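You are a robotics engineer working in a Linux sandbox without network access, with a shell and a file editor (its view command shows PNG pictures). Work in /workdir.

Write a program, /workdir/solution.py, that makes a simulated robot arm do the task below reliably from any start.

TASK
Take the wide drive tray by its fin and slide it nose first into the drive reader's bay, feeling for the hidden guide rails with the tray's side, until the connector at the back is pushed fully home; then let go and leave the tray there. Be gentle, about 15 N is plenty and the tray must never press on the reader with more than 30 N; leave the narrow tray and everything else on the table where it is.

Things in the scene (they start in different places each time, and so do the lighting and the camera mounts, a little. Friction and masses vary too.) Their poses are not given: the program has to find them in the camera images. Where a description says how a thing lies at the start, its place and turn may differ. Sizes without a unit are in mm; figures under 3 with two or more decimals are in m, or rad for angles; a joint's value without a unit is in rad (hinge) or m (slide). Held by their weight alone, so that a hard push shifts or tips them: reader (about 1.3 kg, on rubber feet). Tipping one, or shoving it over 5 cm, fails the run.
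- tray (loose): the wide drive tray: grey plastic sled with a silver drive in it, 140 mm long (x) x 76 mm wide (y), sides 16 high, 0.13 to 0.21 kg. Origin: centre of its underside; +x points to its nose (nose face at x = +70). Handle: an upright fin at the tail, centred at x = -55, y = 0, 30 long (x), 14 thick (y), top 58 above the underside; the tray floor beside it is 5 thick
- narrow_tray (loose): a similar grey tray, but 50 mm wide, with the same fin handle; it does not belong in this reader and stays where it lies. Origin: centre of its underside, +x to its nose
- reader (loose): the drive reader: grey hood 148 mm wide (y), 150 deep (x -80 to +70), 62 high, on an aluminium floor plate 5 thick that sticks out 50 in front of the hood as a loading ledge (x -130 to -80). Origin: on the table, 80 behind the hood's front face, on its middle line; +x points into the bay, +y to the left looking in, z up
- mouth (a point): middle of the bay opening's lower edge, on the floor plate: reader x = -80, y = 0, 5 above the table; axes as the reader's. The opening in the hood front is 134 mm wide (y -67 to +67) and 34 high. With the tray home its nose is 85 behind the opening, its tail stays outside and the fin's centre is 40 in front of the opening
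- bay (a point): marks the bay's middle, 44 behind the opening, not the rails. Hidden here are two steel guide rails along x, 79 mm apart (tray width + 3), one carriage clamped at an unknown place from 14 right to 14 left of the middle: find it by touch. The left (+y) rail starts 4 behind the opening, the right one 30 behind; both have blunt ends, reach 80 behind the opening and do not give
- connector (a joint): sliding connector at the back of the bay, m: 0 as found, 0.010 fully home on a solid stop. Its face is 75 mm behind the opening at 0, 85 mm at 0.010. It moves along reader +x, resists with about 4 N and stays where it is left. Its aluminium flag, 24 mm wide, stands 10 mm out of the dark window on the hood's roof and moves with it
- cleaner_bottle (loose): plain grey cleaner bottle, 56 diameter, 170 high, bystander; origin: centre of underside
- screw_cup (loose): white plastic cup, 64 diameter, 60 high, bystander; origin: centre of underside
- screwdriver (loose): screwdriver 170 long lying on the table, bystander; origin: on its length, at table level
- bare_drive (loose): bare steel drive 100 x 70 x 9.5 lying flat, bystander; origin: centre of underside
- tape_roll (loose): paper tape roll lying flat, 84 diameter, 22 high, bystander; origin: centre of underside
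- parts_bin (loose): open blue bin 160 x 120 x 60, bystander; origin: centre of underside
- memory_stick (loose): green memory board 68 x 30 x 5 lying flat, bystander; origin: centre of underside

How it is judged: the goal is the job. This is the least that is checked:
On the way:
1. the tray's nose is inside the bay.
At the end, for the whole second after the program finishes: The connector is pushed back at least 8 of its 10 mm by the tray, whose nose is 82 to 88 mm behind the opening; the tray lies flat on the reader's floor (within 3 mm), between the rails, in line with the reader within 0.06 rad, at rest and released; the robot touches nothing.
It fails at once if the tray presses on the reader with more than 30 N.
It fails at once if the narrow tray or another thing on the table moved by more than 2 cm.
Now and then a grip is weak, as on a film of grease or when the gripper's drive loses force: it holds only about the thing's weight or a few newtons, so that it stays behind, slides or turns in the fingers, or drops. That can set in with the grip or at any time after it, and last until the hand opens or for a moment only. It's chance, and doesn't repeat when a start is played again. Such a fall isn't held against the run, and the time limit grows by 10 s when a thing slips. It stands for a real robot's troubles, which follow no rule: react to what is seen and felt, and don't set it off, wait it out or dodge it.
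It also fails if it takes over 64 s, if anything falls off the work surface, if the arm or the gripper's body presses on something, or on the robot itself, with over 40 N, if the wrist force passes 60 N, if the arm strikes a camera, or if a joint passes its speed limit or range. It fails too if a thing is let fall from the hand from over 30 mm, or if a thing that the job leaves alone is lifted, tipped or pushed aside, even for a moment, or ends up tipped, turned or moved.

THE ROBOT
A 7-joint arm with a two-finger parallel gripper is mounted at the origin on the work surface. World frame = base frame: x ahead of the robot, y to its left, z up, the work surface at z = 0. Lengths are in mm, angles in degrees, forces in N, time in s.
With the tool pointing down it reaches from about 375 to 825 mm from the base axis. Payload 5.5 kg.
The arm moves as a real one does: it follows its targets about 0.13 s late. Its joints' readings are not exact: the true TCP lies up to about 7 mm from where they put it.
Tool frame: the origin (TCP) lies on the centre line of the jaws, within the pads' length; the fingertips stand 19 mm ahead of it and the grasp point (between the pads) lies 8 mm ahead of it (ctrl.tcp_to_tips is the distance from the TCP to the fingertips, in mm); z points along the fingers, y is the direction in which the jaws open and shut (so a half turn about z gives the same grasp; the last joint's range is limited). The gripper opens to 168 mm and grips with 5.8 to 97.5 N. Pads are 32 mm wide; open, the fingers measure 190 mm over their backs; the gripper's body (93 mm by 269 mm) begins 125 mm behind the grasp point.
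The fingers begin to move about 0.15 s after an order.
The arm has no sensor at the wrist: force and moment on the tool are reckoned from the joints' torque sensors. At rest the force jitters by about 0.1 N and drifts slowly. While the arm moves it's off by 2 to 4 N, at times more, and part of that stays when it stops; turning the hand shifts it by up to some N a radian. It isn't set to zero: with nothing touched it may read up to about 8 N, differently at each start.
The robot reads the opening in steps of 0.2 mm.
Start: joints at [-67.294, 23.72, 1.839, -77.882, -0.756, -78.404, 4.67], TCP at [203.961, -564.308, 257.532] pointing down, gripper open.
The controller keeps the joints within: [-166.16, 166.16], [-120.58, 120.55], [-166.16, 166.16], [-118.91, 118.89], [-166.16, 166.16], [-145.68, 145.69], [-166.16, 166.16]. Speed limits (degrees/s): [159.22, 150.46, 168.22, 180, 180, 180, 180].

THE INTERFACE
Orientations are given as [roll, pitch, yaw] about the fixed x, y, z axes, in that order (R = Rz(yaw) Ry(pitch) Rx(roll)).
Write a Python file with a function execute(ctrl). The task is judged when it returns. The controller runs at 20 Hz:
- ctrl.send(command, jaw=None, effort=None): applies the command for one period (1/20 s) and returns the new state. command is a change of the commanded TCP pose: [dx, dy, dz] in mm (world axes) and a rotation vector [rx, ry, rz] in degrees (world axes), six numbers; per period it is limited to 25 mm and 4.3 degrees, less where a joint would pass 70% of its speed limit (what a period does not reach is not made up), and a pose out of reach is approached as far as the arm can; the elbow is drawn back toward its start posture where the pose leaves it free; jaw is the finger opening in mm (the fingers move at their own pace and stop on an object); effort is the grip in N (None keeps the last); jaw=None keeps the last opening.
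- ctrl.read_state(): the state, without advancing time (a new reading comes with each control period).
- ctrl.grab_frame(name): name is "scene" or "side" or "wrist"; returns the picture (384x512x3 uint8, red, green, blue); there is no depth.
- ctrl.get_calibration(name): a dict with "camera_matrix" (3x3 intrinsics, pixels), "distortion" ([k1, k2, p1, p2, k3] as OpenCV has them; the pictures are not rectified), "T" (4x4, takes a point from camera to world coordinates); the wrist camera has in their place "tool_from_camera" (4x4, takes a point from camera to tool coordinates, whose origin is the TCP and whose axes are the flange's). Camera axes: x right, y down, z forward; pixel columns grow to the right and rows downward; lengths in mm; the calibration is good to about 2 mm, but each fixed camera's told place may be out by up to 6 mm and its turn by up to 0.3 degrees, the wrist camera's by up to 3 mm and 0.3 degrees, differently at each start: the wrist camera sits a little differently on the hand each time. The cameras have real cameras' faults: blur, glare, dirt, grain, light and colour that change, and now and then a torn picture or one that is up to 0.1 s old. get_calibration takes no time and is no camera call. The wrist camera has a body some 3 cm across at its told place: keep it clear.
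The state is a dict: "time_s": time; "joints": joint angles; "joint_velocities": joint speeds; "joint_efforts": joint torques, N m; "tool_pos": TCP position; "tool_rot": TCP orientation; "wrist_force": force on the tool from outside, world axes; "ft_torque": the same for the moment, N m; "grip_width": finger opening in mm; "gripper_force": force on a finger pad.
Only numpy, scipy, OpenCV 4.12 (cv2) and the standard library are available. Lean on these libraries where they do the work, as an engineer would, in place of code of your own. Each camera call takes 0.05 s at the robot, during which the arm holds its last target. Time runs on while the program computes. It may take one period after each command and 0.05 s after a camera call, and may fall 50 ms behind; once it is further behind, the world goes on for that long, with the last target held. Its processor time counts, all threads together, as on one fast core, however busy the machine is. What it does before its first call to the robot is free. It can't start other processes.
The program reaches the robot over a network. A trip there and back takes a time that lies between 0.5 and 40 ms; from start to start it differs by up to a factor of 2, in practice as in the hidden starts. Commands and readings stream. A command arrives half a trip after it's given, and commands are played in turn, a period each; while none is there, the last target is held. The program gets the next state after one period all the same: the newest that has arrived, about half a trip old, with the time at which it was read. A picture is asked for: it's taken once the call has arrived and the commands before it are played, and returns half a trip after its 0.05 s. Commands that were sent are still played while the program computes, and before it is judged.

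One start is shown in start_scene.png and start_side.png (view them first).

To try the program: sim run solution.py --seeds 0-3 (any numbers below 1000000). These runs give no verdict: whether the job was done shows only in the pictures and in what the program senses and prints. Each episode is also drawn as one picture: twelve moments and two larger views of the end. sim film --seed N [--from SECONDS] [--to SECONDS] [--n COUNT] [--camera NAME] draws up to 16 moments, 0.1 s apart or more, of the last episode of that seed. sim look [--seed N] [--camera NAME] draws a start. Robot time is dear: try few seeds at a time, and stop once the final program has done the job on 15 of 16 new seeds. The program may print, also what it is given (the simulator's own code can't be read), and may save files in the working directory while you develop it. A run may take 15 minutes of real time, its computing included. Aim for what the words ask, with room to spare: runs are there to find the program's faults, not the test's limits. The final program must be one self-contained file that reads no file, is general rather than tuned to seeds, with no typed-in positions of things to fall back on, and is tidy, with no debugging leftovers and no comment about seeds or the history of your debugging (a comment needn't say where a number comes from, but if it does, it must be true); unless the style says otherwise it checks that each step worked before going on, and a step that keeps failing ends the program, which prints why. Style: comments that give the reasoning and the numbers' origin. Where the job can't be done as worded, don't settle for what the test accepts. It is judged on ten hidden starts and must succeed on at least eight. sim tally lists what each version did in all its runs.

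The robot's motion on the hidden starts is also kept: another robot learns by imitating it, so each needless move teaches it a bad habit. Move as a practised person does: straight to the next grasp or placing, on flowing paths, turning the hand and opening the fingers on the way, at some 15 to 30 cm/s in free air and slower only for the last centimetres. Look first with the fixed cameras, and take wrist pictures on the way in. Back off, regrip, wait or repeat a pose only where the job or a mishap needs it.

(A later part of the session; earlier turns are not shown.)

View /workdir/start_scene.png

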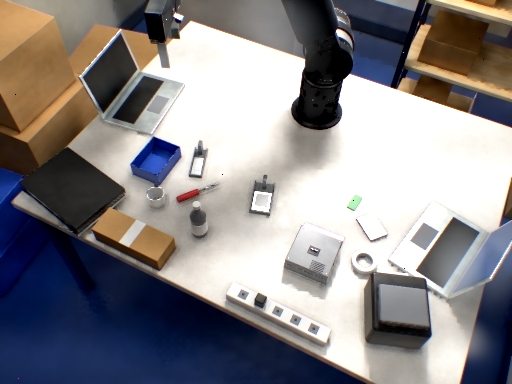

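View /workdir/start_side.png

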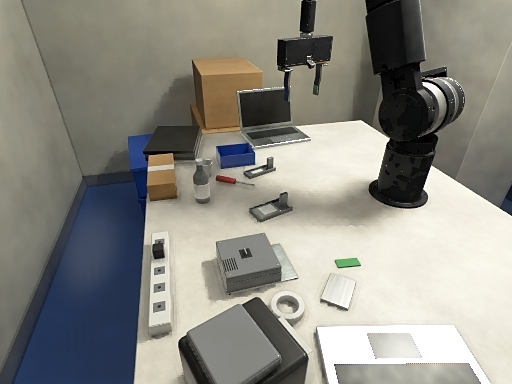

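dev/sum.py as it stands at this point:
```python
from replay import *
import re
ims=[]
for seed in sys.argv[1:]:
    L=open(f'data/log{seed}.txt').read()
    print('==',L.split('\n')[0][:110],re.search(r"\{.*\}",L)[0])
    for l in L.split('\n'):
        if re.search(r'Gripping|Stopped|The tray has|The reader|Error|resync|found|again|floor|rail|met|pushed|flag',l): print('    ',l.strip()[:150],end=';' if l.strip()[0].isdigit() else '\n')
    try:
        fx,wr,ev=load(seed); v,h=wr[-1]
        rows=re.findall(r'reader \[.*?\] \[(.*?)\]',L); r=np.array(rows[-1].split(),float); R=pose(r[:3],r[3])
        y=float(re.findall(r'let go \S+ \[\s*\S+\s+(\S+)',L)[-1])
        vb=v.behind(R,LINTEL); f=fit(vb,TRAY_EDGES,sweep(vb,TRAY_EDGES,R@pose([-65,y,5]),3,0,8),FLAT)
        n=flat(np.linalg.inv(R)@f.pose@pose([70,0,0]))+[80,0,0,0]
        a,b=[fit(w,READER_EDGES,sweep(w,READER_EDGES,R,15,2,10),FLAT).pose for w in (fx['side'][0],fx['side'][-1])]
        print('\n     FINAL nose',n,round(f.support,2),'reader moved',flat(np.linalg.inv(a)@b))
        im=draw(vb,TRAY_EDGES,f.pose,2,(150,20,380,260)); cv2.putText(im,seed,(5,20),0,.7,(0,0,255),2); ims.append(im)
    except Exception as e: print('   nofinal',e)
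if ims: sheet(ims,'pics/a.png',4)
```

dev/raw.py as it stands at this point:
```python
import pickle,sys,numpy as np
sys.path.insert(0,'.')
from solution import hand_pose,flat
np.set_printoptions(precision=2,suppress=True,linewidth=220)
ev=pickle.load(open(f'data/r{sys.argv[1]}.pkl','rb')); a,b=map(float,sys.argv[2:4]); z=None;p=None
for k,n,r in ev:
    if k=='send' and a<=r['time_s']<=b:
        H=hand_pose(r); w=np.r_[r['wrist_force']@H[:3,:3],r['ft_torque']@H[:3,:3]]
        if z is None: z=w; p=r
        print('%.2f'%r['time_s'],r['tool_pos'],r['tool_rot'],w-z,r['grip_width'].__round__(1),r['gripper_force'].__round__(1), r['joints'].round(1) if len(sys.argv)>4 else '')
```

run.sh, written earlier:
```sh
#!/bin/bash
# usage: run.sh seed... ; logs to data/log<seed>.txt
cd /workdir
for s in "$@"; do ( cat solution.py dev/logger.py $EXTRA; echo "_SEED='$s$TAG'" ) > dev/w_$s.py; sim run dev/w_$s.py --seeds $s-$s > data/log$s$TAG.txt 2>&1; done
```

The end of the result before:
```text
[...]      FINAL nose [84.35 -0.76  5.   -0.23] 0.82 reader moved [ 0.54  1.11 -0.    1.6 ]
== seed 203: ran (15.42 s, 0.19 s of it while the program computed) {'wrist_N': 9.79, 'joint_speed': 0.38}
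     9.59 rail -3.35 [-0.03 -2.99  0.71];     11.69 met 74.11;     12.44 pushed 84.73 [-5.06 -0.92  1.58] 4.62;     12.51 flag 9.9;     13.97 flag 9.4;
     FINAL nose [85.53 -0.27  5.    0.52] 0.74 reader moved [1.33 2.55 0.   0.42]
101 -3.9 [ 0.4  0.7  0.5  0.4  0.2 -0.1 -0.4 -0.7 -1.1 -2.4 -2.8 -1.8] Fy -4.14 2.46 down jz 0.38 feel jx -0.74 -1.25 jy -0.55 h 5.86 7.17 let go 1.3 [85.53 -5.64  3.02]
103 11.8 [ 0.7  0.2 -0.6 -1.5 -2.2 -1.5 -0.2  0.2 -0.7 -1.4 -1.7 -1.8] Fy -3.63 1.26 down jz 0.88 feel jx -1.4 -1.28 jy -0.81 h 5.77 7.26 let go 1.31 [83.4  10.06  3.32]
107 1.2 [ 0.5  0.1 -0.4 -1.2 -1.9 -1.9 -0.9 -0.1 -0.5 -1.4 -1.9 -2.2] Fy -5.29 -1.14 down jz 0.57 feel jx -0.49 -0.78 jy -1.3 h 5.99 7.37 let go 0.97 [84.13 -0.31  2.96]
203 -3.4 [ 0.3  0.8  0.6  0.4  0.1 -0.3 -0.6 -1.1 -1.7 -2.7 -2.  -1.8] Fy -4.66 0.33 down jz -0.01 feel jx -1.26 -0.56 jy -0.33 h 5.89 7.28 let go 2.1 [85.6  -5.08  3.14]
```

```bash
cd /workdir && grep -vE 'in hand|down' data/log107.txt | awk '/feel/{a[n++]=$0;next} / rail /{for(i=0;i<n;i+=(i<n-22&&i>24?4:1))print a[i]} /push /{if(k++%2)next} {print}' | cut -c1-140; cat dev/fault.py
```

```text
seed 107: ran (18.02 s, 0.17 s of it while the program computed)
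  peaks (forces smoothed over 0.04 s; joint_speed as a share of its limit): {'wrist_N': 11.73, 'joint_speed': 0.4}
  printed:
      tray cand [ 428. -300.    0.  -20.] [0.83 0.8  0.62 0.72]
      tray cand [706. 436.   0.  20.] [0.26 0.49 0.2  0.45]
      tray cand [ 724. -297.    0.  -40.] [0.53 0.28 0.41 0.37]
      reader cand [array([0.63, 0.65]), array([0.15, 0.23]), array([0.14, 0.22])]
     2.11 tray [ 419.58 -300.32    1.47  -20.82] 0.82 0.72 208 [  38.63   64.12 -134.38]
     2.58 tray [ 419.97 -300.31    1.7   -20.72] 0.85 0.69 206 [ -12.36    1.58 -118.65]
     3.74 tray [ 420.03 -300.41    2.19  -20.54] 0.87 0.8 202 [-1.93  1.05 -0.12]
     3.74 grip [ 57.04  -0.24 -38.46   0.19] 13.77 70.0
    Gripping afresh: the grip has gone weak.
     4.91 let go 12.85 [-115.35 -556.14   -2.24]
     5.22 again [3.05 0.55 0.27 0.23] 0.89 0.81 203
     5.64 tray [ 422.92 -301.6     2.01  -20.57] 0.89 0.81 204 [-1.1   0.31 -0.7 ]
     5.64 grip [ 59.84  -0.23 -37.49   0.16] 13.77 70.0
     8.53 reader [628.36 246.25   2.19   5.54] [631.59 252.05   2.19   5.97] 0.55 [ 11.71  84.95 -88.85]
     8.89 reader [630.29 249.73   2.19   5.8 ] [631.57 252.08   2.19   5.94] 0.53 [ -8.34  16.4  -97.26]
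     9.71 reader [631.06 251.14   2.19   5.88] [631.44 252.53   2.19   6.14] 0.49 [65.63  0.86  1.42]
     9.29  feel [-22.25 -20.96   8.69] [ 0.18  0.15 -0.88]
     9.34  feel [-22.47 -21.06   7.4 ] [ 0.17  0.06 -0.64]
     9.39  feel [-22.79 -21.37   6.57] [ 0.24  0.04 -0.34]
     9.44  feel [-22.64 -21.52   5.99] [-0.49 -0.34 -0.67]
     9.49  feel [-20.45 -20.43   5.99] [-0.02 -0.37 -0.68]
     9.54  feel [-16.42 -18.81   6.38] [ 1.26  0.88 -1.21]
     9.59  feel [-12.29 -17.95   6.82] [ 1.71  1.7  -1.  ]
     9.64  feel [ -8.79 -18.04   7.04] [ 1.51  1.16 -0.76]
     9.76  feel [ -2.4  -20.21   6.78] [ 1.55 -0.01 -0.81]
     9.81  feel [ -0.86 -21.     6.54] [ 0.73 -0.62 -0.71]
     9.86  feel [  0.42 -21.58   6.51] [-0.19 -1.3  -0.35]
     9.91  feel [  2.55 -21.86   6.75] [ 0.02 -0.85 -0.62]
     9.96  feel [  5.54 -21.96   7.09] [ 0.08 -0.51 -0.17]
    10.01  feel [  8.74 -22.05   7.33] [0.08 0.09 0.3 ]
    10.06  feel [ 11.52 -22.22   7.37] [-0.46 -0.02  1.  ]
    10.11  feel [ 13.66 -22.41   7.25] [-0.52 -0.14  1.08]
    10.16  feel [ 15.25 -22.46   7.09] [-0.78 -0.07  1.25]
    10.21  feel [ 16.4  -22.15   6.96] [-0.61 -0.03  0.78]
    10.26  feel [ 17.29 -21.58   6.91] [-0.48  0.37  0.32]
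    10.31  feel [ 18.03 -20.9    6.91] [-0.14  0.39  0.05]
    10.36  feel [ 18.62 -20.29   6.95] [ 0.13  0.45 -0.25]
    10.41  feel [ 19.07 -19.83   7.01] [ 0.2   0.55 -0.19]
    10.46  feel [ 19.31 -19.22   7.06] [ 0.33  0.47 -0.26]
    10.51  feel [ 19.36 -18.36   7.09] [ 0.14  0.78 -0.18]
    10.56  feel [ 19.3  -17.22   7.09] [ 0.08  0.79 -0.21]
    10.61  feel [ 19.18 -15.99   7.08] [-0.15  0.96 -0.15]
    10.81  feel [ 18.68 -11.54   6.92] [-0.72  0.29  0.67]
    11.01  feel [18.59 -8.95  6.85] [ 0.03  0.16 -0.17]
    11.21  feel [18.87 -8.13  6.99] [ 0.22 -0.1  -0.36]
    11.26  feel [18.89 -7.65  6.99] [ 0.37  0.14 -0.59]
    11.31  feel [18.9  -7.14  7.  ] [ 0.43  0.33 -0.58]
    11.36  feel [18.91 -6.62  7.  ] [ 0.35  0.37 -0.55]
    11.41  feel [18.92 -6.11  7.01] [ 0.21  0.44 -0.38]
    11.46  feel [18.93 -5.6   7.01] [ 0.02  0.23 -0.  ]
    11.51  feel [18.94 -5.08  7.01] [-0.2   0.21  0.33]
    11.56  feel [18.95 -4.56  7.02] [-0.53 -0.09  0.65]
    11.61  feel [18.95 -4.03  7.02] [-0.55 -0.01  0.58]
    11.66  feel [18.96 -3.5   7.02] [-0.51 -0.03  0.57]
    11.71  feel [18.96 -2.96  7.02] [-0.46 -0.12  0.5 ]
    11.76  feel [18.96 -2.41  7.02] [-0.4  -0.2   0.47]
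    11.81  feel [18.97 -1.87  7.02] [-0.22 -0.21  0.24]
    11.86  feel [18.97 -1.32  7.02] [-0.02 -0.04 -0.04]
    11.91  feel [18.97 -0.78  7.02] [ 0.1   0.13 -0.01]
    11.96  feel [18.97 -0.23  7.02] [ 0.04 -0.08 -0.06]
    12.01  feel [18.98  0.32  7.02] [ 0.17 -0.26 -0.1 ]
    12.06  feel [18.98  0.86  7.02] [ 0.01 -0.42  0.11]
    12.11  feel [18.91  1.25  7.02] [ 0.09 -2.29  0.36]
    12.16 rail 1.25 [ 0.09 -2.29  0.36]
    12.16  push 18.83 -0.25 6.5 [18.83  1.46  7.01] [ 0.16 -3.78  0.93] [ 0.14 -3.79  0.95]
    12.26  push 20.03 -0.25 6.5 [18.83  1.26  6.99] [ 0.53 -2.43  0.46] [ 0.51 -1.72  0.33]
    12.36  push 22.43 -0.25 6.5 [18.99  1.39  7.03] [-0.72 -3.76 -0.05] [-0.85 -1.17 -0.65]
    12.46  push 24.83 -0.25 6.5 [20.25  1.8   7.1 ] [-0.64 -4.37 -0.12] [-1.02 -1.17 -0.74]
    12.56  push 27.23 -0.25 6.5 [23.33  1.57  7.12] [-0.13 -3.68 -0.06] [ 0.06 -0.16 -0.25]
    12.66  push 29.63 -0.25 6.5 [26.57  1.02  7.14] [ 0.45 -1.89  0.17] [1.14 2.63 0.2 ]
    12.76  push 32.03 -0.25 6.5 [29.14  0.02  7.18] [ 0.35 -1.57  0.14] [0.54 2.3  0.17]
    12.86  push 34.56 -0.25 6.5 [31.48 -0.74  7.22] [ 0.54 -1.14 -0.29] [ 0.27  1.35 -0.39]
    12.96  push 37.66 -0.25 6.5 [33.89 -0.33  7.25] [ 0.72 -1.19 -0.53] [ 0.31  0.45 -0.64]
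    13.06  push 41.43 -0.25 6.5 [36.46  1.03  7.15] [ 0.17 -1.7   0.27] [-0.28 -0.36  0.38]
    13.16  push 45.87 -0.28 6.5 [39.48  1.09  7.  ] [-0.01 -2.95  0.2 ] [-0.61 -1.71  0.55]
    13.26  push 50.37 -0.32 6.5 [43.81  0.54  7.  ] [ 0.27 -2.27  0.03] [-0.08 -0.36  0.13]
    13.36  push 54.87 -0.37 6.5 [48.56 -0.06  7.05] [ 0.23 -2.55  0.55] [0.16 0.04 0.35]
    13.46  push 59.37 -0.45 6.5 [53.08 -0.27  6.99] [ 0.16 -2.48  0.55] [-0.09  0.02  0.43]
    13.56  push 63.24 -0.53 6.5 [57.5  -0.46  6.94] [-0.12 -2.72  0.94] [-0.42 -0.29  0.66]
    13.66  push 66.15 -0.63 6.5 [61.67 -0.75  6.91] [-0.09 -2.23  1.06] [-0.25  0.32  0.49]
    13.76  push 68.35 -0.68 6.5 [64.97 -0.95  6.88] [-0.13 -2.14  0.97] [-0.19  0.47  0.29]
    13.86  push 70.03 -0.72 6.5 [67.38 -1.02  6.9 ] [-0.32 -1.88  0.99] [-0.32  0.53  0.15]
    13.96  push 71.63 -0.74 6.5 [69.24 -0.99  6.98] [-0.02 -1.39  0.54] [ 0.07  0.72 -0.39]
    14.06  push 73.23 -0.74 6.5 [70.88 -0.95  7.08] [-0.13 -1.31  0.51] [ 0.05  0.51 -0.33]
    14.16  push 74.83 -0.74 6.5 [72.51 -0.91  7.12] [-0.08 -1.82  0.6 ] [-0.01 -0.31  0.06]
    14.26  push 76.43 -0.77 6.21 [74.15 -0.91  7.09] [-0.08 -2.05  0.68] [-0.07 -0.64  0.26]
    14.31 met 74.6
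    14.36  push 78.03 -0.8 5.92 [74.86 -1.1   6.73] [-4.   -2.2   1.84] [-3.95 -0.57  1.32]
    14.46  push 79.63 -0.87 5.64 [76.42 -1.15  6.32] [-4.06 -2.52  1.74] [-3.15 -0.62  0.88]
    14.56  push 81.23 -0.96 5.35 [78.42 -1.2   6.11] [-3.93 -2.76  1.69] [-1.   -0.64  0.18]
    14.66  push 82.83 -1.05 5.06 [80.28 -1.26  5.9 ] [-4.08 -2.34  1.6 ] [-0.06  0.12 -0.21]
    14.76  push 84.43 -1.12 4.77 [82.01 -1.32  5.65] [-4.07 -2.52  1.61] [-0.1   0.09 -0.09]
    14.86  push 85.8 -1.21 4.53 [83.68 -1.39  5.39] [-3.87 -2.86  1.27] [ 0.14 -0.34 -0.33]
    14.96  push 85.8 -1.33 4.53 [85.01 -1.49  5.08] [-5.04 -3.11  1.82] [-0.96 -0.59  0.24]
    15.06 pushed 85.38 [-4.64 -3.04  1.56] 4.53
    15.12 reader [631.25 251.83   2.19   6.01] [633.23 250.88   2.19   5.63] 0.76 [ 1.45 -1.04 -1.09]
    15.12 flag 9.65
    15.52 let go 0.97 [84.13 -0.31  2.96]
    16.58 reader [633.23 250.88   2.19   5.63] [632.79 251.02   2.19   6.19] 0.77 [-2.17 -2.12 48.24]
    16.58 flag 9.4
    The tray is home and released.
seed 107 drawn, picture: /workdir/pics/film_102_107.png
1 run

_F = dict(n=0, done=False)
_fg = Job.feel_grip
def _feel(self):
    d, y, h = self.nose(); kind = _SEED[-1]
    go = dict(a=h > 60 and -260 < y and y < -100, b=h < 8 and d > 62, c=h < 8 and d > 17 and y > -17, d=h < 50 and abs(y + 20) < 10 and d < 0, e=h > 60 and y > -330, f=d > 77 and h < 8)[kind]
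    if go and not _F['done']: _F.update(done=True, n=10**6, kind=kind); print('FAULT at', self.robot.state['time_s'], d, y, h)
    return _fg(self)
Job.feel_grip = _feel
def _send(s, cmd, jaw=None, effort=None):
    if _F['n'] and jaw and jaw > 20: _F['n'] = 0
    on = _F['n'] > 0
    if on:
        _F['n'] -= 1; age = 10**6 - _F['n']
        if _F['kind'] == 'e': effort = 5.8
        elif _F['kind'] in 'ad' and age > 3: jaw = 0
        elif age < dict(a=9, d=9, b=999, f=999, c=999)[_F['kind']]: jaw = 14.4
    r = dict(s.c.send(cmd, jaw, effort))
    if on and (s.want or 70) > 20: r['gripper_force'] = 70.0
    s.ev.append(('send', (cmd, jaw, effort), r)); return r
def _send2(s, cmd, jaw=None, effort=None): s.want = effort; return _send(s, cmd, jaw, effort)
_Rec.send = _send2
_rs = _Rec.read_state
def _read(s):
    r = dict(_rs(s))
    if _F['n'] > 0: r['gripper_force'] = 70.0
    return r
_Rec.read_state = _read
```

```bash
cd /workdir && cat > dev/fault2.py <<'E'

_j = Robot.jolt; _G = dict(done=False, job=None)
_fr = Job.find_rail
def _find(self, *a): _G['job'] = self; return _fr(self, *a)
Job.find_rail = _find
def _jolt(self):
    j = _j(self); job = _G['job']
    if job and not _G['done'] and job.nose()[1] > -12 and job.nose()[0] > 15:
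        _G['done'] = True; print('FAULT false touch'); j[1] = -2
    return j
Robot.jolt = _jolt
E
(TAG=g EXTRA=dev/fault2.py dev/run.sh 13 ; TAG=g EXTRA=dev/fault2.py dev/run.sh 8) & TAG=d EXTRA=dev/fault.py dev/run.sh 4 & TAG=c EXTRA=dev/fault.py dev/run.sh 7 & TAG=b EXTRA=dev/fault.py dev/run.sh 10 & wait; python dev/sum.py 13g 8g 4d 7c 10b; grep FAULT data/log{13g,8g,4d,7c,10b}.txt
```

```text
== seed 13: ran (15.32 s, 0.19 s of it while the program computed) {'wrist_N': 8.75, 'joint_speed': 0.3}
     9.51 rail -9.88 [ 0.26 -2.91  0.19];     11.66 met 74.62;     12.36 pushed 85.14 [-4.63 -0.89  1.06] 4.53;     12.43 flag 9.9;     13.89 flag 9.9;
     FINAL nose [ 86.   -11.49   5.     0.28] 0.91 reader moved [ 0.89  0.86 -0.    0.4 ]
== seed 8: ran (16.48 s, 0.2 s of it while the program computed) {'wrist_N': 9.6, 'joint_speed': 0.18}
     10.67 rail 11.62 [-0.27 -2.39  0.51];     12.82 met 74.46;     13.52 pushed 85.09 [-3.77 -0.91 -0.06] 4.56;     13.58 flag 10.15;     15.05 flag 9.9;
     FINAL nose [85.31 15.96  5.    1.2 ] 0.82 reader moved [0.89 0.86 0.   0.59]
== seed 4: stopped at 8.92 s: the force at the wrist passed 60 N (8.92 s, 0.16 s of it while the program computed {'wrist_N': 74.64, 'joint_speed': 0.31}
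     Gripping afresh: the grip has gone weak.
     5.57 again [3.34 0.43 0.72 0.18] 0.86 0.85 204;     Gripping afresh: the tray has slipped in the fingers.

     FINAL nose [  85.   -358.02    5.     -0.  ] 0.0 reader moved [-0.  0.  0.  0.]
== seed 7: ran (40.03 s, 0.68 s of it while the program computed) {'wrist_N': 14.88, 'joint_speed': 0.2}
     10.13 rail 4.94 [-0.28 -1.75  1.04];     The tray has met the right rail's end; feeling for the left rail again.
     11.13 rail 5.17 [-0.8  -2.01 -4.71];     The tray has not found its way between the rails; backing out.
     Gripping afresh: the tray has slipped in the fingers.
     15.44 again [3.81 8.66 0.84 0.6 ] 0.17 0.1 204;     16.71 found [29.45  3.91 -6.97  0.08] 5.15 False;     Gripping afresh: the tray was lying askew.
     21.37 again [1.88 0.66 4.64 0.15] 0.85 0.7 202;     Gripping afresh: the tray has slipped in the fingers.
     24.94 again [0.56 0.97 0.84 0.15] 0.9 0.86 202;     Gripping afresh: the grip has gone weak.
     26.74 again [ 1.61  0.59 21.3   0.13] 0.91 0.89 202;     27.91 found [-62.47 -21.21  -5.76  -0.03] 0.0 True;     34.21 rail 1.3 [-0.54 -2.7   0.52];     36.31 met 73.89;     37.06 pushed 84.59 [-5.86 -0.02  1.14] 4.66;     37.12 flag 10.4;     38.59 flag 10.15;
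     FINAL nose [88.85 -1.21  5.   -0.51] 0.94 reader moved [ 1.8   1.03 -0.    0.09]
== seed 10: ran (23.02 s, 0.45 s of it while the program computed) {'wrist_N': 7.88, 'joint_speed': 0.35}
     10.46 rail 1.91 [-0.11 -1.55  0.12];     13.56 pushed 89.5 [ 0.15 -1.27  2.31] 4.5;     13.62 flag -0.35;     13.70 flag -0.35;     Gripping afresh: the tray has stayed behind the fingers.
     14.37 again [2.44 2.34 7.12 0.02] 0.0 0.0 0;     15.74 flag -0.85;     15.81 flag -0.6;     15.88 found [68.99  1.04  0.6  -0.12] 0.0 True;     19.27 met 75.78;     20.02 pushed 86.5 [-3.58 -1.52  2.41] 4.5;     20.10 flag 9.65;     21.57 flag 9.65;
     FINAL nose [84.95  2.53  5.    0.99] 0.71 reader moved [ 1.56  2.43 -0.    0.63]
data/log13g.txt:    FAULT false touch
data/log8g.txt:    FAULT false touch
data/log4d.txt:    FAULT at 8.5667 -23.2451551172513 -20.373971968873718 47.97940874996956
data/log7c.txt:    FAULT at 8.0833 18.636191070316613 -16.416198016897436 7.046851756356794
data/log10b.txt:    FAULT at 12.0083 63.75072188179274 -0.08887402601124715 6.924534829797803
```

```bash
cd /workdir && tail -22 data/log4d.txt | cut -c1-150; ls data/r4d.pkl; sim film --seed 4 --from 8.3 --to 8.92 --n 6 --camera side; grep -vE ' feel| down| push ' data/log7c.txt | cut -c1-170 | sed -n 14,90p
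```

```text
     6.40 in hand 0.92 0 0.0
     7.07 in hand 0.9 0 0.0
     7.73 in hand 0.87 0 0.0
     8.18  down [-17.46 -48.11  74.64] [0.1  0.55 0.71]
     8.23  down [-19.68 -42.11  72.7 ] [-0.04  0.3   0.87]
     8.28  down [-20.69 -36.74  69.85] [-0.55 -0.02  1.86]
     8.33  down [-20.72 -31.92  66.13] [-0.93 -0.26  1.74]
     8.40 in hand 0.88 0 0.0
     8.45  down [-20.15 -22.69  55.88] [-0.25  0.14 -0.93]
     8.52 in hand 0.88 0 0.0
     8.52 reader [652.57 127.71   0.74  -9.95] [655.65 128.84   0.74  -9.32] 0.53 [  1.04  43.29 -79.26]
    FAULT at 8.5667 -23.2451551172513 -20.373971968873718 47.97940874996956
     8.57  down [-23.25 -20.37  47.98] [ 0.36  0.07 -1.56]
     8.62  down [-23.5  -20.54  45.71] [ 0.05 -0.21 -0.  ]
     8.67  down [-22.72 -20.65  43.34] [ 0.18 -0.27  0.86]
     8.72  down [-21.62 -20.91  40.16] [-0.19 -0.36  1.53]
     8.77  down [-21.01 -21.09  36.04] [ 0.31 -0.39  2.62]
     8.83 in hand 0.84 4 2.24
     8.90 in hand 0.59 12 5.39
    Gripping afresh: the tray has slipped in the fingers.
seed 4 drawn, picture: /workdir/pics/film_106_4.png
1 run
data/r4d.pkl
picture: /workdir/pics/part_2_4.png
     6.15 in hand 0.95 0 0.0
     6.15 reader [682.22  65.82   2.99   0.95] [684.2   68.98   2.99   2.17] 0.61 [   5.02   81.49 -100.23]
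     6.47 in hand 0.96 0 0.0
     6.47 reader [683.41  67.72   2.99   1.68] [684.64  68.99   2.99   1.9 ] 0.55 [ 11.05  -6.15 -85.22]
     7.33 in hand 0.87 0 0.0
     7.33 reader [684.15  68.48   2.99   1.81] [684.89  69.19   2.99   1.87] 0.47 [60.04  1.   -0.69]
    FAULT at 8.0833 18.636191070316613 -16.416198016897436 7.046851756356794
    10.13 rail 4.94 [-0.28 -1.75  1.04]
    11.13 rail 5.17 [-0.8  -2.01 -4.71]
    The tray has not found its way between the rails; backing out.
    13.65 in hand 0.13 28 5.39
    13.71 in hand 0.12 28 5.0
    Gripping afresh: the tray has slipped in the fingers.
    15.12 let go 0.39 [-61.63 -20.78  -2.73]
    15.44 again [3.81 8.66 0.84 0.6 ] 0.17 0.1 204
    16.71 search [[ -80.12 -156.77   -6.4    -2.64    0.46    0.07  205.  ]
     [ -30.19   64.86   -5.22   89.31    0.35    0.24  223.  ]
     [-200.47    0.3    -5.28  179.39    0.26    0.22  185.  ]
     [  29.45    3.91   -6.97    0.08    0.51    0.36  177.  ]
     [ -81.72 -149.89    8.42   -2.42    0.4     0.03  203.  ]
     [-113.56  116.98   21.22    3.84    0.03    0.02  152.  ]
     [ -29.     65.63   28.34   89.69    0.37    0.28  176.  ]
     [ -83.9  -138.21   34.29   -1.61    0.47    0.03  200.  ]
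     [-204.87   -0.64   19.53  179.02    0.29    0.22  168.  ]
     [   1.65  -19.43    0.13   -0.83    0.13    0.07  226.  ]
     [   8.99  -19.42   -0.24   -0.36    0.13    0.04  211.  ]
     [  21.22  -19.38    0.27   -0.1     0.17    0.02  177.  ]
     [  21.23  -19.39    0.27   -0.1     0.17    0.02  177.  ]
     [  30.47  -26.91    0.3    -3.09    0.17    0.05  167.  ]
     [  38.07  -26.78    0.01   -2.36    0.11    0.01  148.  ]
     [  47.88  -26.57   -0.1    -1.55    0.08    0.01  132.  ]
     [  59.72  -26.63   -0.07   -1.4     0.11    0.02  113.  ]
     [  71.25  -26.4    -0.1    -1.08    0.17    0.01   95.  ]
     [  71.26  -26.41   -0.1    -1.08    0.19    0.01   95.  ]
     [  88.62  -26.     -0.1    -0.66    0.25    0.01   66.  ]]
    16.71 found [29.45  3.91 -6.97  0.08] 5.15 False
    17.71 tray [564.43  67.93   7.35   1.62] 0.62 0.55 160 [ 97.49  35.07 -69.38]
    18.18 tray [564.46  67.49   6.75   1.43] 0.71 0.65 129 [  50.84   13.27 -107.93]
    19.34 tray [565.02  68.     6.86   1.01] 0.66 0.57 123 [ 0.16 -2.59 -1.61]
    19.34 grip [ 52.04   0.52 -43.66  -0.35] 13.77 69.94
    Gripping afresh: the tray was lying askew.
    21.06 let go 0.28 [-61.02 -20.23  -2.04]
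    21.37 again [1.88 0.66 4.64 0.15] 0.85 0.7 202
    21.98 tray [474.45  41.95   2.3    2.47] 0.85 0.71 202 [0.3  0.16 0.08]
    21.98 grip [ 55.48   0.94 -39.31   0.13] 13.77 69.98
    22.40 in hand 0.96 0 0.0
    22.82 in hand 0.97 0 0.0
    22.82 reader [684.52  68.83   2.99   1.84] [683.2   70.43   2.99   1.86] 0.54 [ 67.54  -6.02 -43.24]
    22.93 in hand 0.97 0 0.0
    22.93 reader [683.73  69.79   2.99   1.85] [683.66  70.37   2.99   1.72] 0.56 [ -1.08  -4.68 -50.  ]
    23.15 in hand 0.93 6 0.0
    23.22 in hand 0.92 6 0.0
    Gripping afresh: the tray has slipped in the fingers.
    24.63 let go 0.83 [-61.61 -20.81  -2.67]
    24.94 again [0.56 0.97 0.84 0.15] 0.9 0.86 202
    25.36 tray [472.82  42.91   2.07   1.83] 0.88 0.82 202 [ 0.19 -0.05  0.16]
    25.36 grip [ 55.79   1.02 -39.77   0.18] 13.77 69.99
    Gripping afresh: the grip has gone weak.
    26.43 let go -1.31 [-60.22 -20.71   9.88]
    26.74 again [ 1.61  0.59 21.3   0.13] 0.91 0.89 202
    27.91 search [[ -62.47  -21.2    -5.76   -0.03    0.94    0.92  210.  ]
     [ -79.22 -158.04   -6.39   -2.57    0.47    0.07  204.  ]
     [ -21.73   60.19   -5.21   89.68    0.42    0.29  159.  ]
     [ -62.47  -21.21   -5.76   -0.03    0.94    0.92  210.  ]
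     [ -23.51   61.45   15.13   90.04    0.58    0.35  203.  ]
     [ -58.76  -26.22   29.59   -0.26    0.62    0.41  209.  ]
     [-106.34  115.14   22.56    1.81    0.03    0.02  156.  ]
     [   5.78  -20.91   -1.45    0.15    0.3     0.17  226.  ]
     [   9.47  -20.74   -0.92    0.25    0.31    0.26  211.  ]
     [  15.97  -20.52   -0.92    0.37    0.29    0.26  180.  ]
     [  29.36  -20.27   -0.71    0.45    0.28    0.19  168.  ]
     [  28.91  -26.05    0.32   -2.26    0.26    0.22  168.  ]
     [  38.96  -26.77    0.28   -2.5     0.23    0.21  146.  ]
     [  49.98  -28.51    0.08   -3.29    0.22    0.17  128.  ]
     [  60.13  -23.16   -0.13    0.9     0.14    0.02  111.  ]
     [  70.16  -20.56   -0.26    0.08    0.26    0.11   96.  ]
     [  70.15  -20.54   -0.25    0.1     0.26    0.11   96.  ]
```

View /workdir/pics/part_2_4.png

```bash
cd /workdir && python dev/raw.py 4d 8.4 9.2; python dev/raw.py 7c 25.0 26.8; grep -E ' feel| push |rail' data/log7c.txt | sed -n '14,100p' | cut -c1-120 | awk 'NR%2==0 || NR>45'
```

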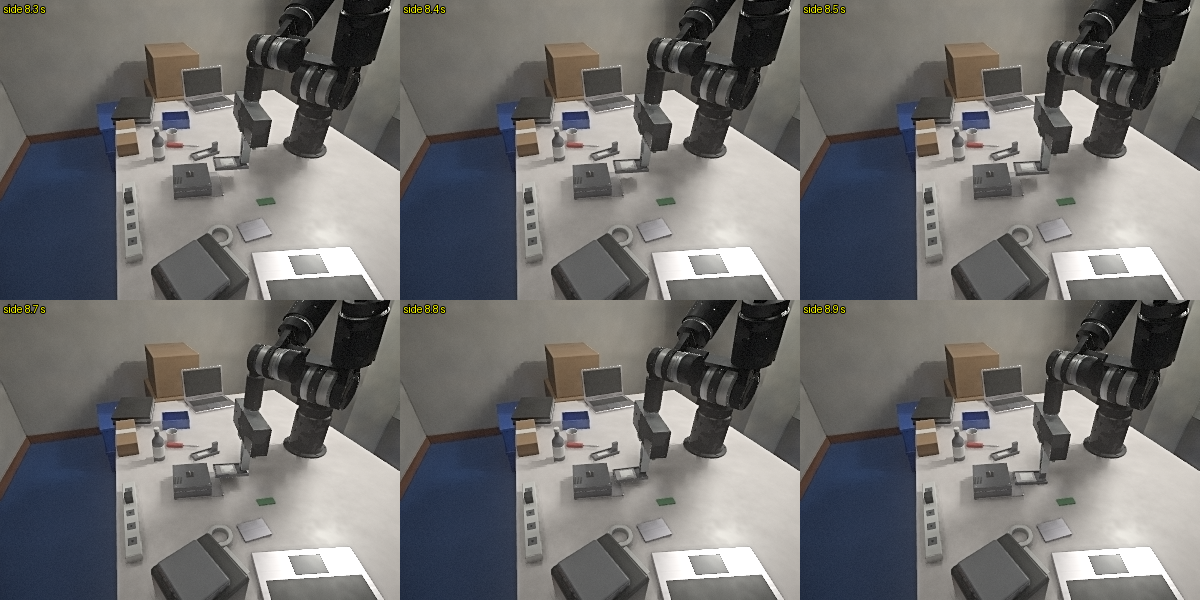

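```text
8.45 [422.72 144.67  99.53] [-179.85   -0.15   -9.91] [0. 0. 0. 0. 0. 0.] 13.8 70.0 
8.57 [421.91 147.3   91.63] [-179.96    0.02   -9.83] [ 0.24 -0.79 -0.04 -0.09 -0.07  0.01] 13.8 70.0 
8.62 [421.64 147.21  89.36] [-180.      0.04   -9.85] [-0.3  -1.84  1.25 -0.22  0.04  0.03] 13.8 70.0 
8.67 [422.4  147.05  86.99] [-179.97   -0.06   -9.88] [-0.03 -2.01  1.8  -0.24 -0.03  0.04] 13.8 70.0 
8.72 [423.47 146.72  83.81] [-179.96   -0.19   -9.94] [-0.2  -1.71  1.97 -0.22  0.02  0.  ] 13.8 70.0 
8.77 [424.01 146.3   79.69] [-179.97   -0.23   -9.87] [ 0.41 -2.1   3.08 -0.28 -0.11  0.02] 14.1 70.0 
25.04 [417.06  40.17  41.81] [180.    -0.     1.62] [0. 0. 0. 0. 0. 0.] 41.1 0.0 
25.09 [417.06  40.21  41.81] [180.    -0.01   1.63] [-0.1  -0.08  0.04  0.02  0.01 -0.01] 41.7 0.0 
25.14 [417.06  40.24  41.81] [180.    -0.01   1.63] [-0.13 -0.19 -0.05  0.    0.    0.01] 39.4 0.0 
25.19 [417.05  40.27  41.81] [180.    -0.01   1.64] [-0.11 -0.13 -0.26 -0.01  0.    0.01] 31.6 0.0 
25.24 [417.05  40.29  41.81] [180.    -0.01   1.64] [-0.01 -0.12 -0.13 -0.01 -0.    0.  ] 21.8 0.0 
25.29 [417.08  40.3   41.83] [180.    -0.01   1.64] [ 0.19 -0.26  4.6   0.12  0.12  0.02] 13.8 70.2 
25.41 [417.07  40.29  41.83] [180.    -0.01   1.64] [ 0.3   0.35  3.69  0.32 -0.1   0.  ] 13.8 70.0 
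25.46 [417.07  40.29  41.83] [180.    -0.01   1.65] [ 0.47  0.78  3.2   0.41 -0.15 -0.  ] 13.8 70.0 
25.51 [417.05  40.27  41.85] [179.99  -0.01   1.65] [-0.01  0.63  2.23  0.36 -0.02  0.03] 13.9 29.6 
25.56 [416.74  40.22  42.11] [179.99   0.01   1.65] [ 2.24  0.1  -1.09  0.08 -0.31 -0.01] 13.9 6.8 
25.61 [414.56  40.14  43.62] [179.99   0.28   1.57] [ 0.    0.05 -3.5   0.06  0.01 -0.03] 13.9 5.1 
25.66 [413.55  39.82  47.31] [179.95   0.47   1.55] [-1.44 -0.36 -4.48 -0.02  0.26 -0.02] 13.9 4.9 
25.71 [415.42  39.86  52.5 ] [179.96   0.36   1.58] [-1.28 -0.48 -2.39 -0.18  0.27  0.  ] 13.9 4.9 
25.82 [421.35  40.89  60.61] [-179.92   -0.25    1.63] [-0.25  0.13 -1.72 -0.09  0.17  0.04] 13.9 4.9 
25.88 [421.3   40.93  61.33] [-179.91   -0.24    1.63] [-0.11  0.3  -2.64 -0.05  0.12  0.03] 13.9 4.9 
25.93 [420.38  40.71  61.5 ] [-179.94   -0.11    1.63] [-0.11  0.68 -3.12  0.08  0.08  0.06] 13.9 4.9 
25.98 [419.34  40.52  62.06] [-179.98    0.05    1.63] [-0.36  0.9  -3.36  0.08  0.13  0.04] 13.9 4.9 
26.02 [418.98  40.41  63.29] [179.99   0.12   1.64] [-0.77  0.9  -3.28  0.11  0.22  0.07] 13.9 4.9 
26.07 [419.33  40.41  64.73] [179.99   0.08   1.64] [-0.53  0.31 -4.14 -0.06  0.28  0.05] 13.9 6.0 
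26.12 [419.61  40.46  65.79] [-179.99   -0.01    1.63] [-1.76  0.22 -4.72 -0.06  0.43  0.06] 13.9 6.0 
26.18 [419.87  40.48  66.46] [-179.99   -0.09    1.64] [-1.43  0.71 -4.02 -0.02  0.38  0.08] 13.9 6.0 
26.23 [419.54  40.25  66.44] [179.97  -0.1    1.65] [-2.01  0.97 -3.38  0.    0.48  0.09] 13.9 6.0 
26.27 [419.72  40.31  65.25] [179.99  -0.22   1.65] [-1.1   0.51 -2.56 -0.03  0.3   0.08] 13.9 6.0 
26.32 [419.69  40.5   62.79] [-179.97   -0.31    1.66] [-0.79 -0.63 11.6  -0.32  0.1   0.06] 13.9 6.0 
26.38 [419.32  40.49  59.8 ] [-179.97   -0.3     1.64] [ 0.51  1.64 11.73  0.38 -0.2   0.05] 13.9 6.0 
26.43 [418.46  40.29  57.64] [179.99  -0.15   1.62] [ 1.95  3.4   9.1   0.8  -0.56  0.1 ] 13.9 6.0 
26.48 [417.96  40.01  57.81] [179.96  -0.03   1.61] [ 0.35  0.85 -2.11  0.13 -0.05  0.05] 13.9 6.0 
26.52 [417.33  39.91  59.05] [179.96   0.14   1.59] [-0.7   1.24 -3.34  0.09  0.24  0.05] 13.9 6.0 
26.57 [417.84  40.    60.44] [179.98   0.14   1.57] [ 0.08  1.16 -3.55  0.06  0.17  0.06] 13.9 6.0 
26.62 [418.69  40.21  61.54] [-179.99    0.07    1.58] [-0.01  0.68 -1.89 -0.01  0.11  0.03] 16.5 0.0 
26.68 [419.23  40.28  62.24] [-179.98    0.02    1.61] [ 0.24  0.43 -2.33 -0.05  0.11  0.01] 24.3 0.0 
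26.79 [419.32  40.23  62.81] [-179.99    0.02    1.64] [ 0.04  0.45 -2.73 -0.05  0.12  0.02] 40.1 0.0 
     7.68  feel [ 11.43 -20.8    7.25] [ 0.39 -0.08  0.44]
     7.78  feel [ 15.   -20.61   6.88] [0.4  0.05 0.05]
     7.88  feel [ 16.96 -19.67   6.67] [ 0.05 -0.13 -0.23]
     7.98  feel [ 18.08 -18.     6.82] [ 0.01 -0.29 -0.36]
     8.08  feel [ 18.64 -16.42   7.05] [ 0.02 -0.44 -0.5 ]
     8.18  feel [ 18.88 -15.22   7.17] [-0.07 -0.42 -0.81]
     8.28  feel [ 18.99 -14.31   7.18] [ 0.34 -0.53  0.51]
     8.38  feel [ 19.14 -13.33   7.19] [ 0.44 -0.44  1.7 ]
     8.48  feel [ 19.07 -12.33   7.15] [ 0.13 -0.49  1.32]
     8.58  feel [ 19.08 -11.32   7.13] [ 0.05 -0.63  1.62]
     8.68  feel [ 19.1  -10.23   7.12] [-0.05 -0.43  1.03]
     8.78  feel [19.09 -9.1   7.1 ] [ 0.05 -0.21  0.76]
     8.88  feel [19.08 -7.98  7.08] [-0.   -0.1  -0.07]
     8.98  feel [19.07 -6.87  7.06] [ 0.04  0.02 -0.04]
     9.08  feel [19.05 -5.76  7.05] [ 0.03  0.24 -0.14]
     9.18  feel [19.04 -4.65  7.04] [-0.05  0.2  -0.15]
     9.28  feel [19.04 -3.55  7.04] [-0.19  0.01 -0.06]
     9.38  feel [19.04 -2.44  7.04] [-0.25 -0.1  -0.25]
     9.48  feel [19.03 -1.34  7.03] [-0.11  0.11  0.28]
     9.58  feel [19.03 -0.24  7.03] [-0.03  0.28  0.28]
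     9.68  feel [19.03  0.86  7.03] [-0.01  0.18  0.61]
     9.78  feel [19.03  1.96  7.03] [-0.11 -0.06 -0.03]
     9.88  feel [19.03  3.07  7.03] [ 0.04 -0.08  0.17]
     9.93  feel [19.03  3.62  7.03] [ 0.13 -0.04  0.1 ]
     9.98  feel [19.02  4.13  7.03] [-0.02 -0.53  0.65]
    10.03  feel [18.97  4.55  7.04] [-0.03 -1.13  0.72]
    10.08  feel [18.91  4.94  7.03] [-0.28 -1.75  1.04]
    10.13 rail 4.94 [-0.28 -1.75  1.04]
    10.13  push 18.84 3.44 6.5 [18.84  5.32  7.03] [-0.53 -2.24  1.14] [-0.55 -2.22  1.05]
    10.18  push 19.24 3.44 6.5 [18.8   5.58  7.03] [-0.94 -2.34  1.39] [-0.94 -2.03  1.12]
    10.23  push 20.04 3.44 6.5 [18.82  5.28  7.01] [-0.47 -0.6   1.23] [-0.4   0.15  0.73]
    10.28  push 21.24 3.44 6.5 [18.97  5.17  7.03] [-1.47 -0.71  0.44] [-1.24  0.63 -0.35]
    10.33  push 22.44 3.44 6.5 [19.29  4.98  7.06] [-1.15 -0.62 -1.07] [-0.7   1.19 -2.07]
    10.38  push 23.64 3.44 6.5 [20.04  4.95  7.09] [-1.36 -0.57 -1.07] [-0.81  1.13 -2.24]
    10.43  push 24.84 3.44 6.5 [21.16  5.08  7.12] [-1.59 -0.71 -0.33] [-0.73  0.76 -1.38]
    10.48  push 26.04 3.44 6.5 [22.39  5.26  7.1 ] [-2.24 -1.04  1.82] [-1.23  0.03  1.33]
    10.53  push 27.24 3.44 6.5 [23.55  5.42  7.08] [-3.28 -1.29  5.33] [-2.16 -0.66  5.45]
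    10.58  push 28.44 3.44 7.5 [24.68  5.58  7.08] [-3.72 -1.38  6.79] [-2.33 -0.73  7.31]
    The tray has met the right rail's end; feeling for the left rail again.
    10.68  feel [26.8   5.71  7.26] [-0.02 -0.7   1.97]
    10.73  feel [26.84  5.48  7.28] [ 3.03  0.68 -1.8 ]
    10.78  feel [26.49  5.    7.21] [ 5.08  1.49 -3.76]
    10.83  feel [24.75  4.37  6.83] [ 5.08  2.82 -1.86]
    10.88  feel [22.3   3.84  6.34] [ 3.63  2.7  -4.68]
    10.93  feel [19.77  3.56  6.  ] [ 2.07  2.35 -4.16]
    10.98  feel [17.79  3.71  5.99] [ 0.47  1.39 -5.02]
    11.03  feel [16.62  4.33  6.26] [-0.55  0.03 -4.82]
    11.08  feel [16.13  5.17  6.62] [-0.8  -2.01 -4.71]
    11.13 rail 5.17 [-0.8  -2.01 -4.71]
    11.13  push 15.95 3.67 6.5 [15.95  5.85  6.91] [-1.21 -3.2  -4.4 ] [-1.11 -3.44 -4.14]
    11.18  push 16.35 3.67 6.5 [15.81  6.37  7.04] [-1.39 -3.55 -4.26] [-1.   -3.62 -2.31]
    11.23  push 17.15 3.67 6.5 [15.8   6.    7.04] [-0.91 -2.76 -4.63] [-0.38 -2.25 -1.78]
    11.28  push 18.35 3.67 6.5 [15.83  5.69  7.08] [-0.87 -2.2  -4.62] [-0.1  -0.81 -1.  ]
    11.33  push 19.55 3.67 6.5 [15.78  5.52  7.11] [-0.79 -2.04 -4.37] [ 0.19  0.27 -0.34]
    11.38  push 20.75 3.67 6.5 [15.9   5.54  7.18] [-2.13 -2.42 -4.75] [-1.09  0.46 -0.41]
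    11.43  push 21.95 3.67 6.5 [17.07  5.82  7.53] [-2.34 -3.1  -4.38] [-1.24 -0.18  0.1 ]
    11.48  push 23.15 3.67 6.5 [19.18  6.11  7.92] [-2.44 -3.74 -3.92] [-1.45 -1.11  0.54]
    11.53  push 24.35 3.67 6.5 [21.61  6.18  8.12] [-2.14 -4.03 -4.23] [-0.96 -1.68  0.36]
    11.58  push 25.55 3.67 6.5 [23.3   5.95  8.06] [-2.36 -3.65 -3.81] [-0.83 -1.22  0.71]
    11.63  push 26.75 3.67 6.5 [24.43  5.58  7.8 ] [-1.99 -2.96 -3.42] [-0.07 -0.14  0.93]
    11.68  push 27.95 3.67 6.5 [25.42  5.23  7.48] [-1.93 -2.27 -3.53] [0.33 1.05 0.78]
    11.73  push 29.15 3.67 6.5 [26.41  4.89  7.22] [-1.74 -1.81 -3.64] [0.57 1.83 0.45]
    11.78  push 30.35 3.67 6.5 [27.44  4.59  7.07] [-1.75 -1.26 -3.23] [0.48 2.35 0.62]
    11.83  push 31.55 3.67 6.5 [28.55  4.35  7.03] [-1.96 -0.91 -3.34] [0.14 2.32 0.41]
```

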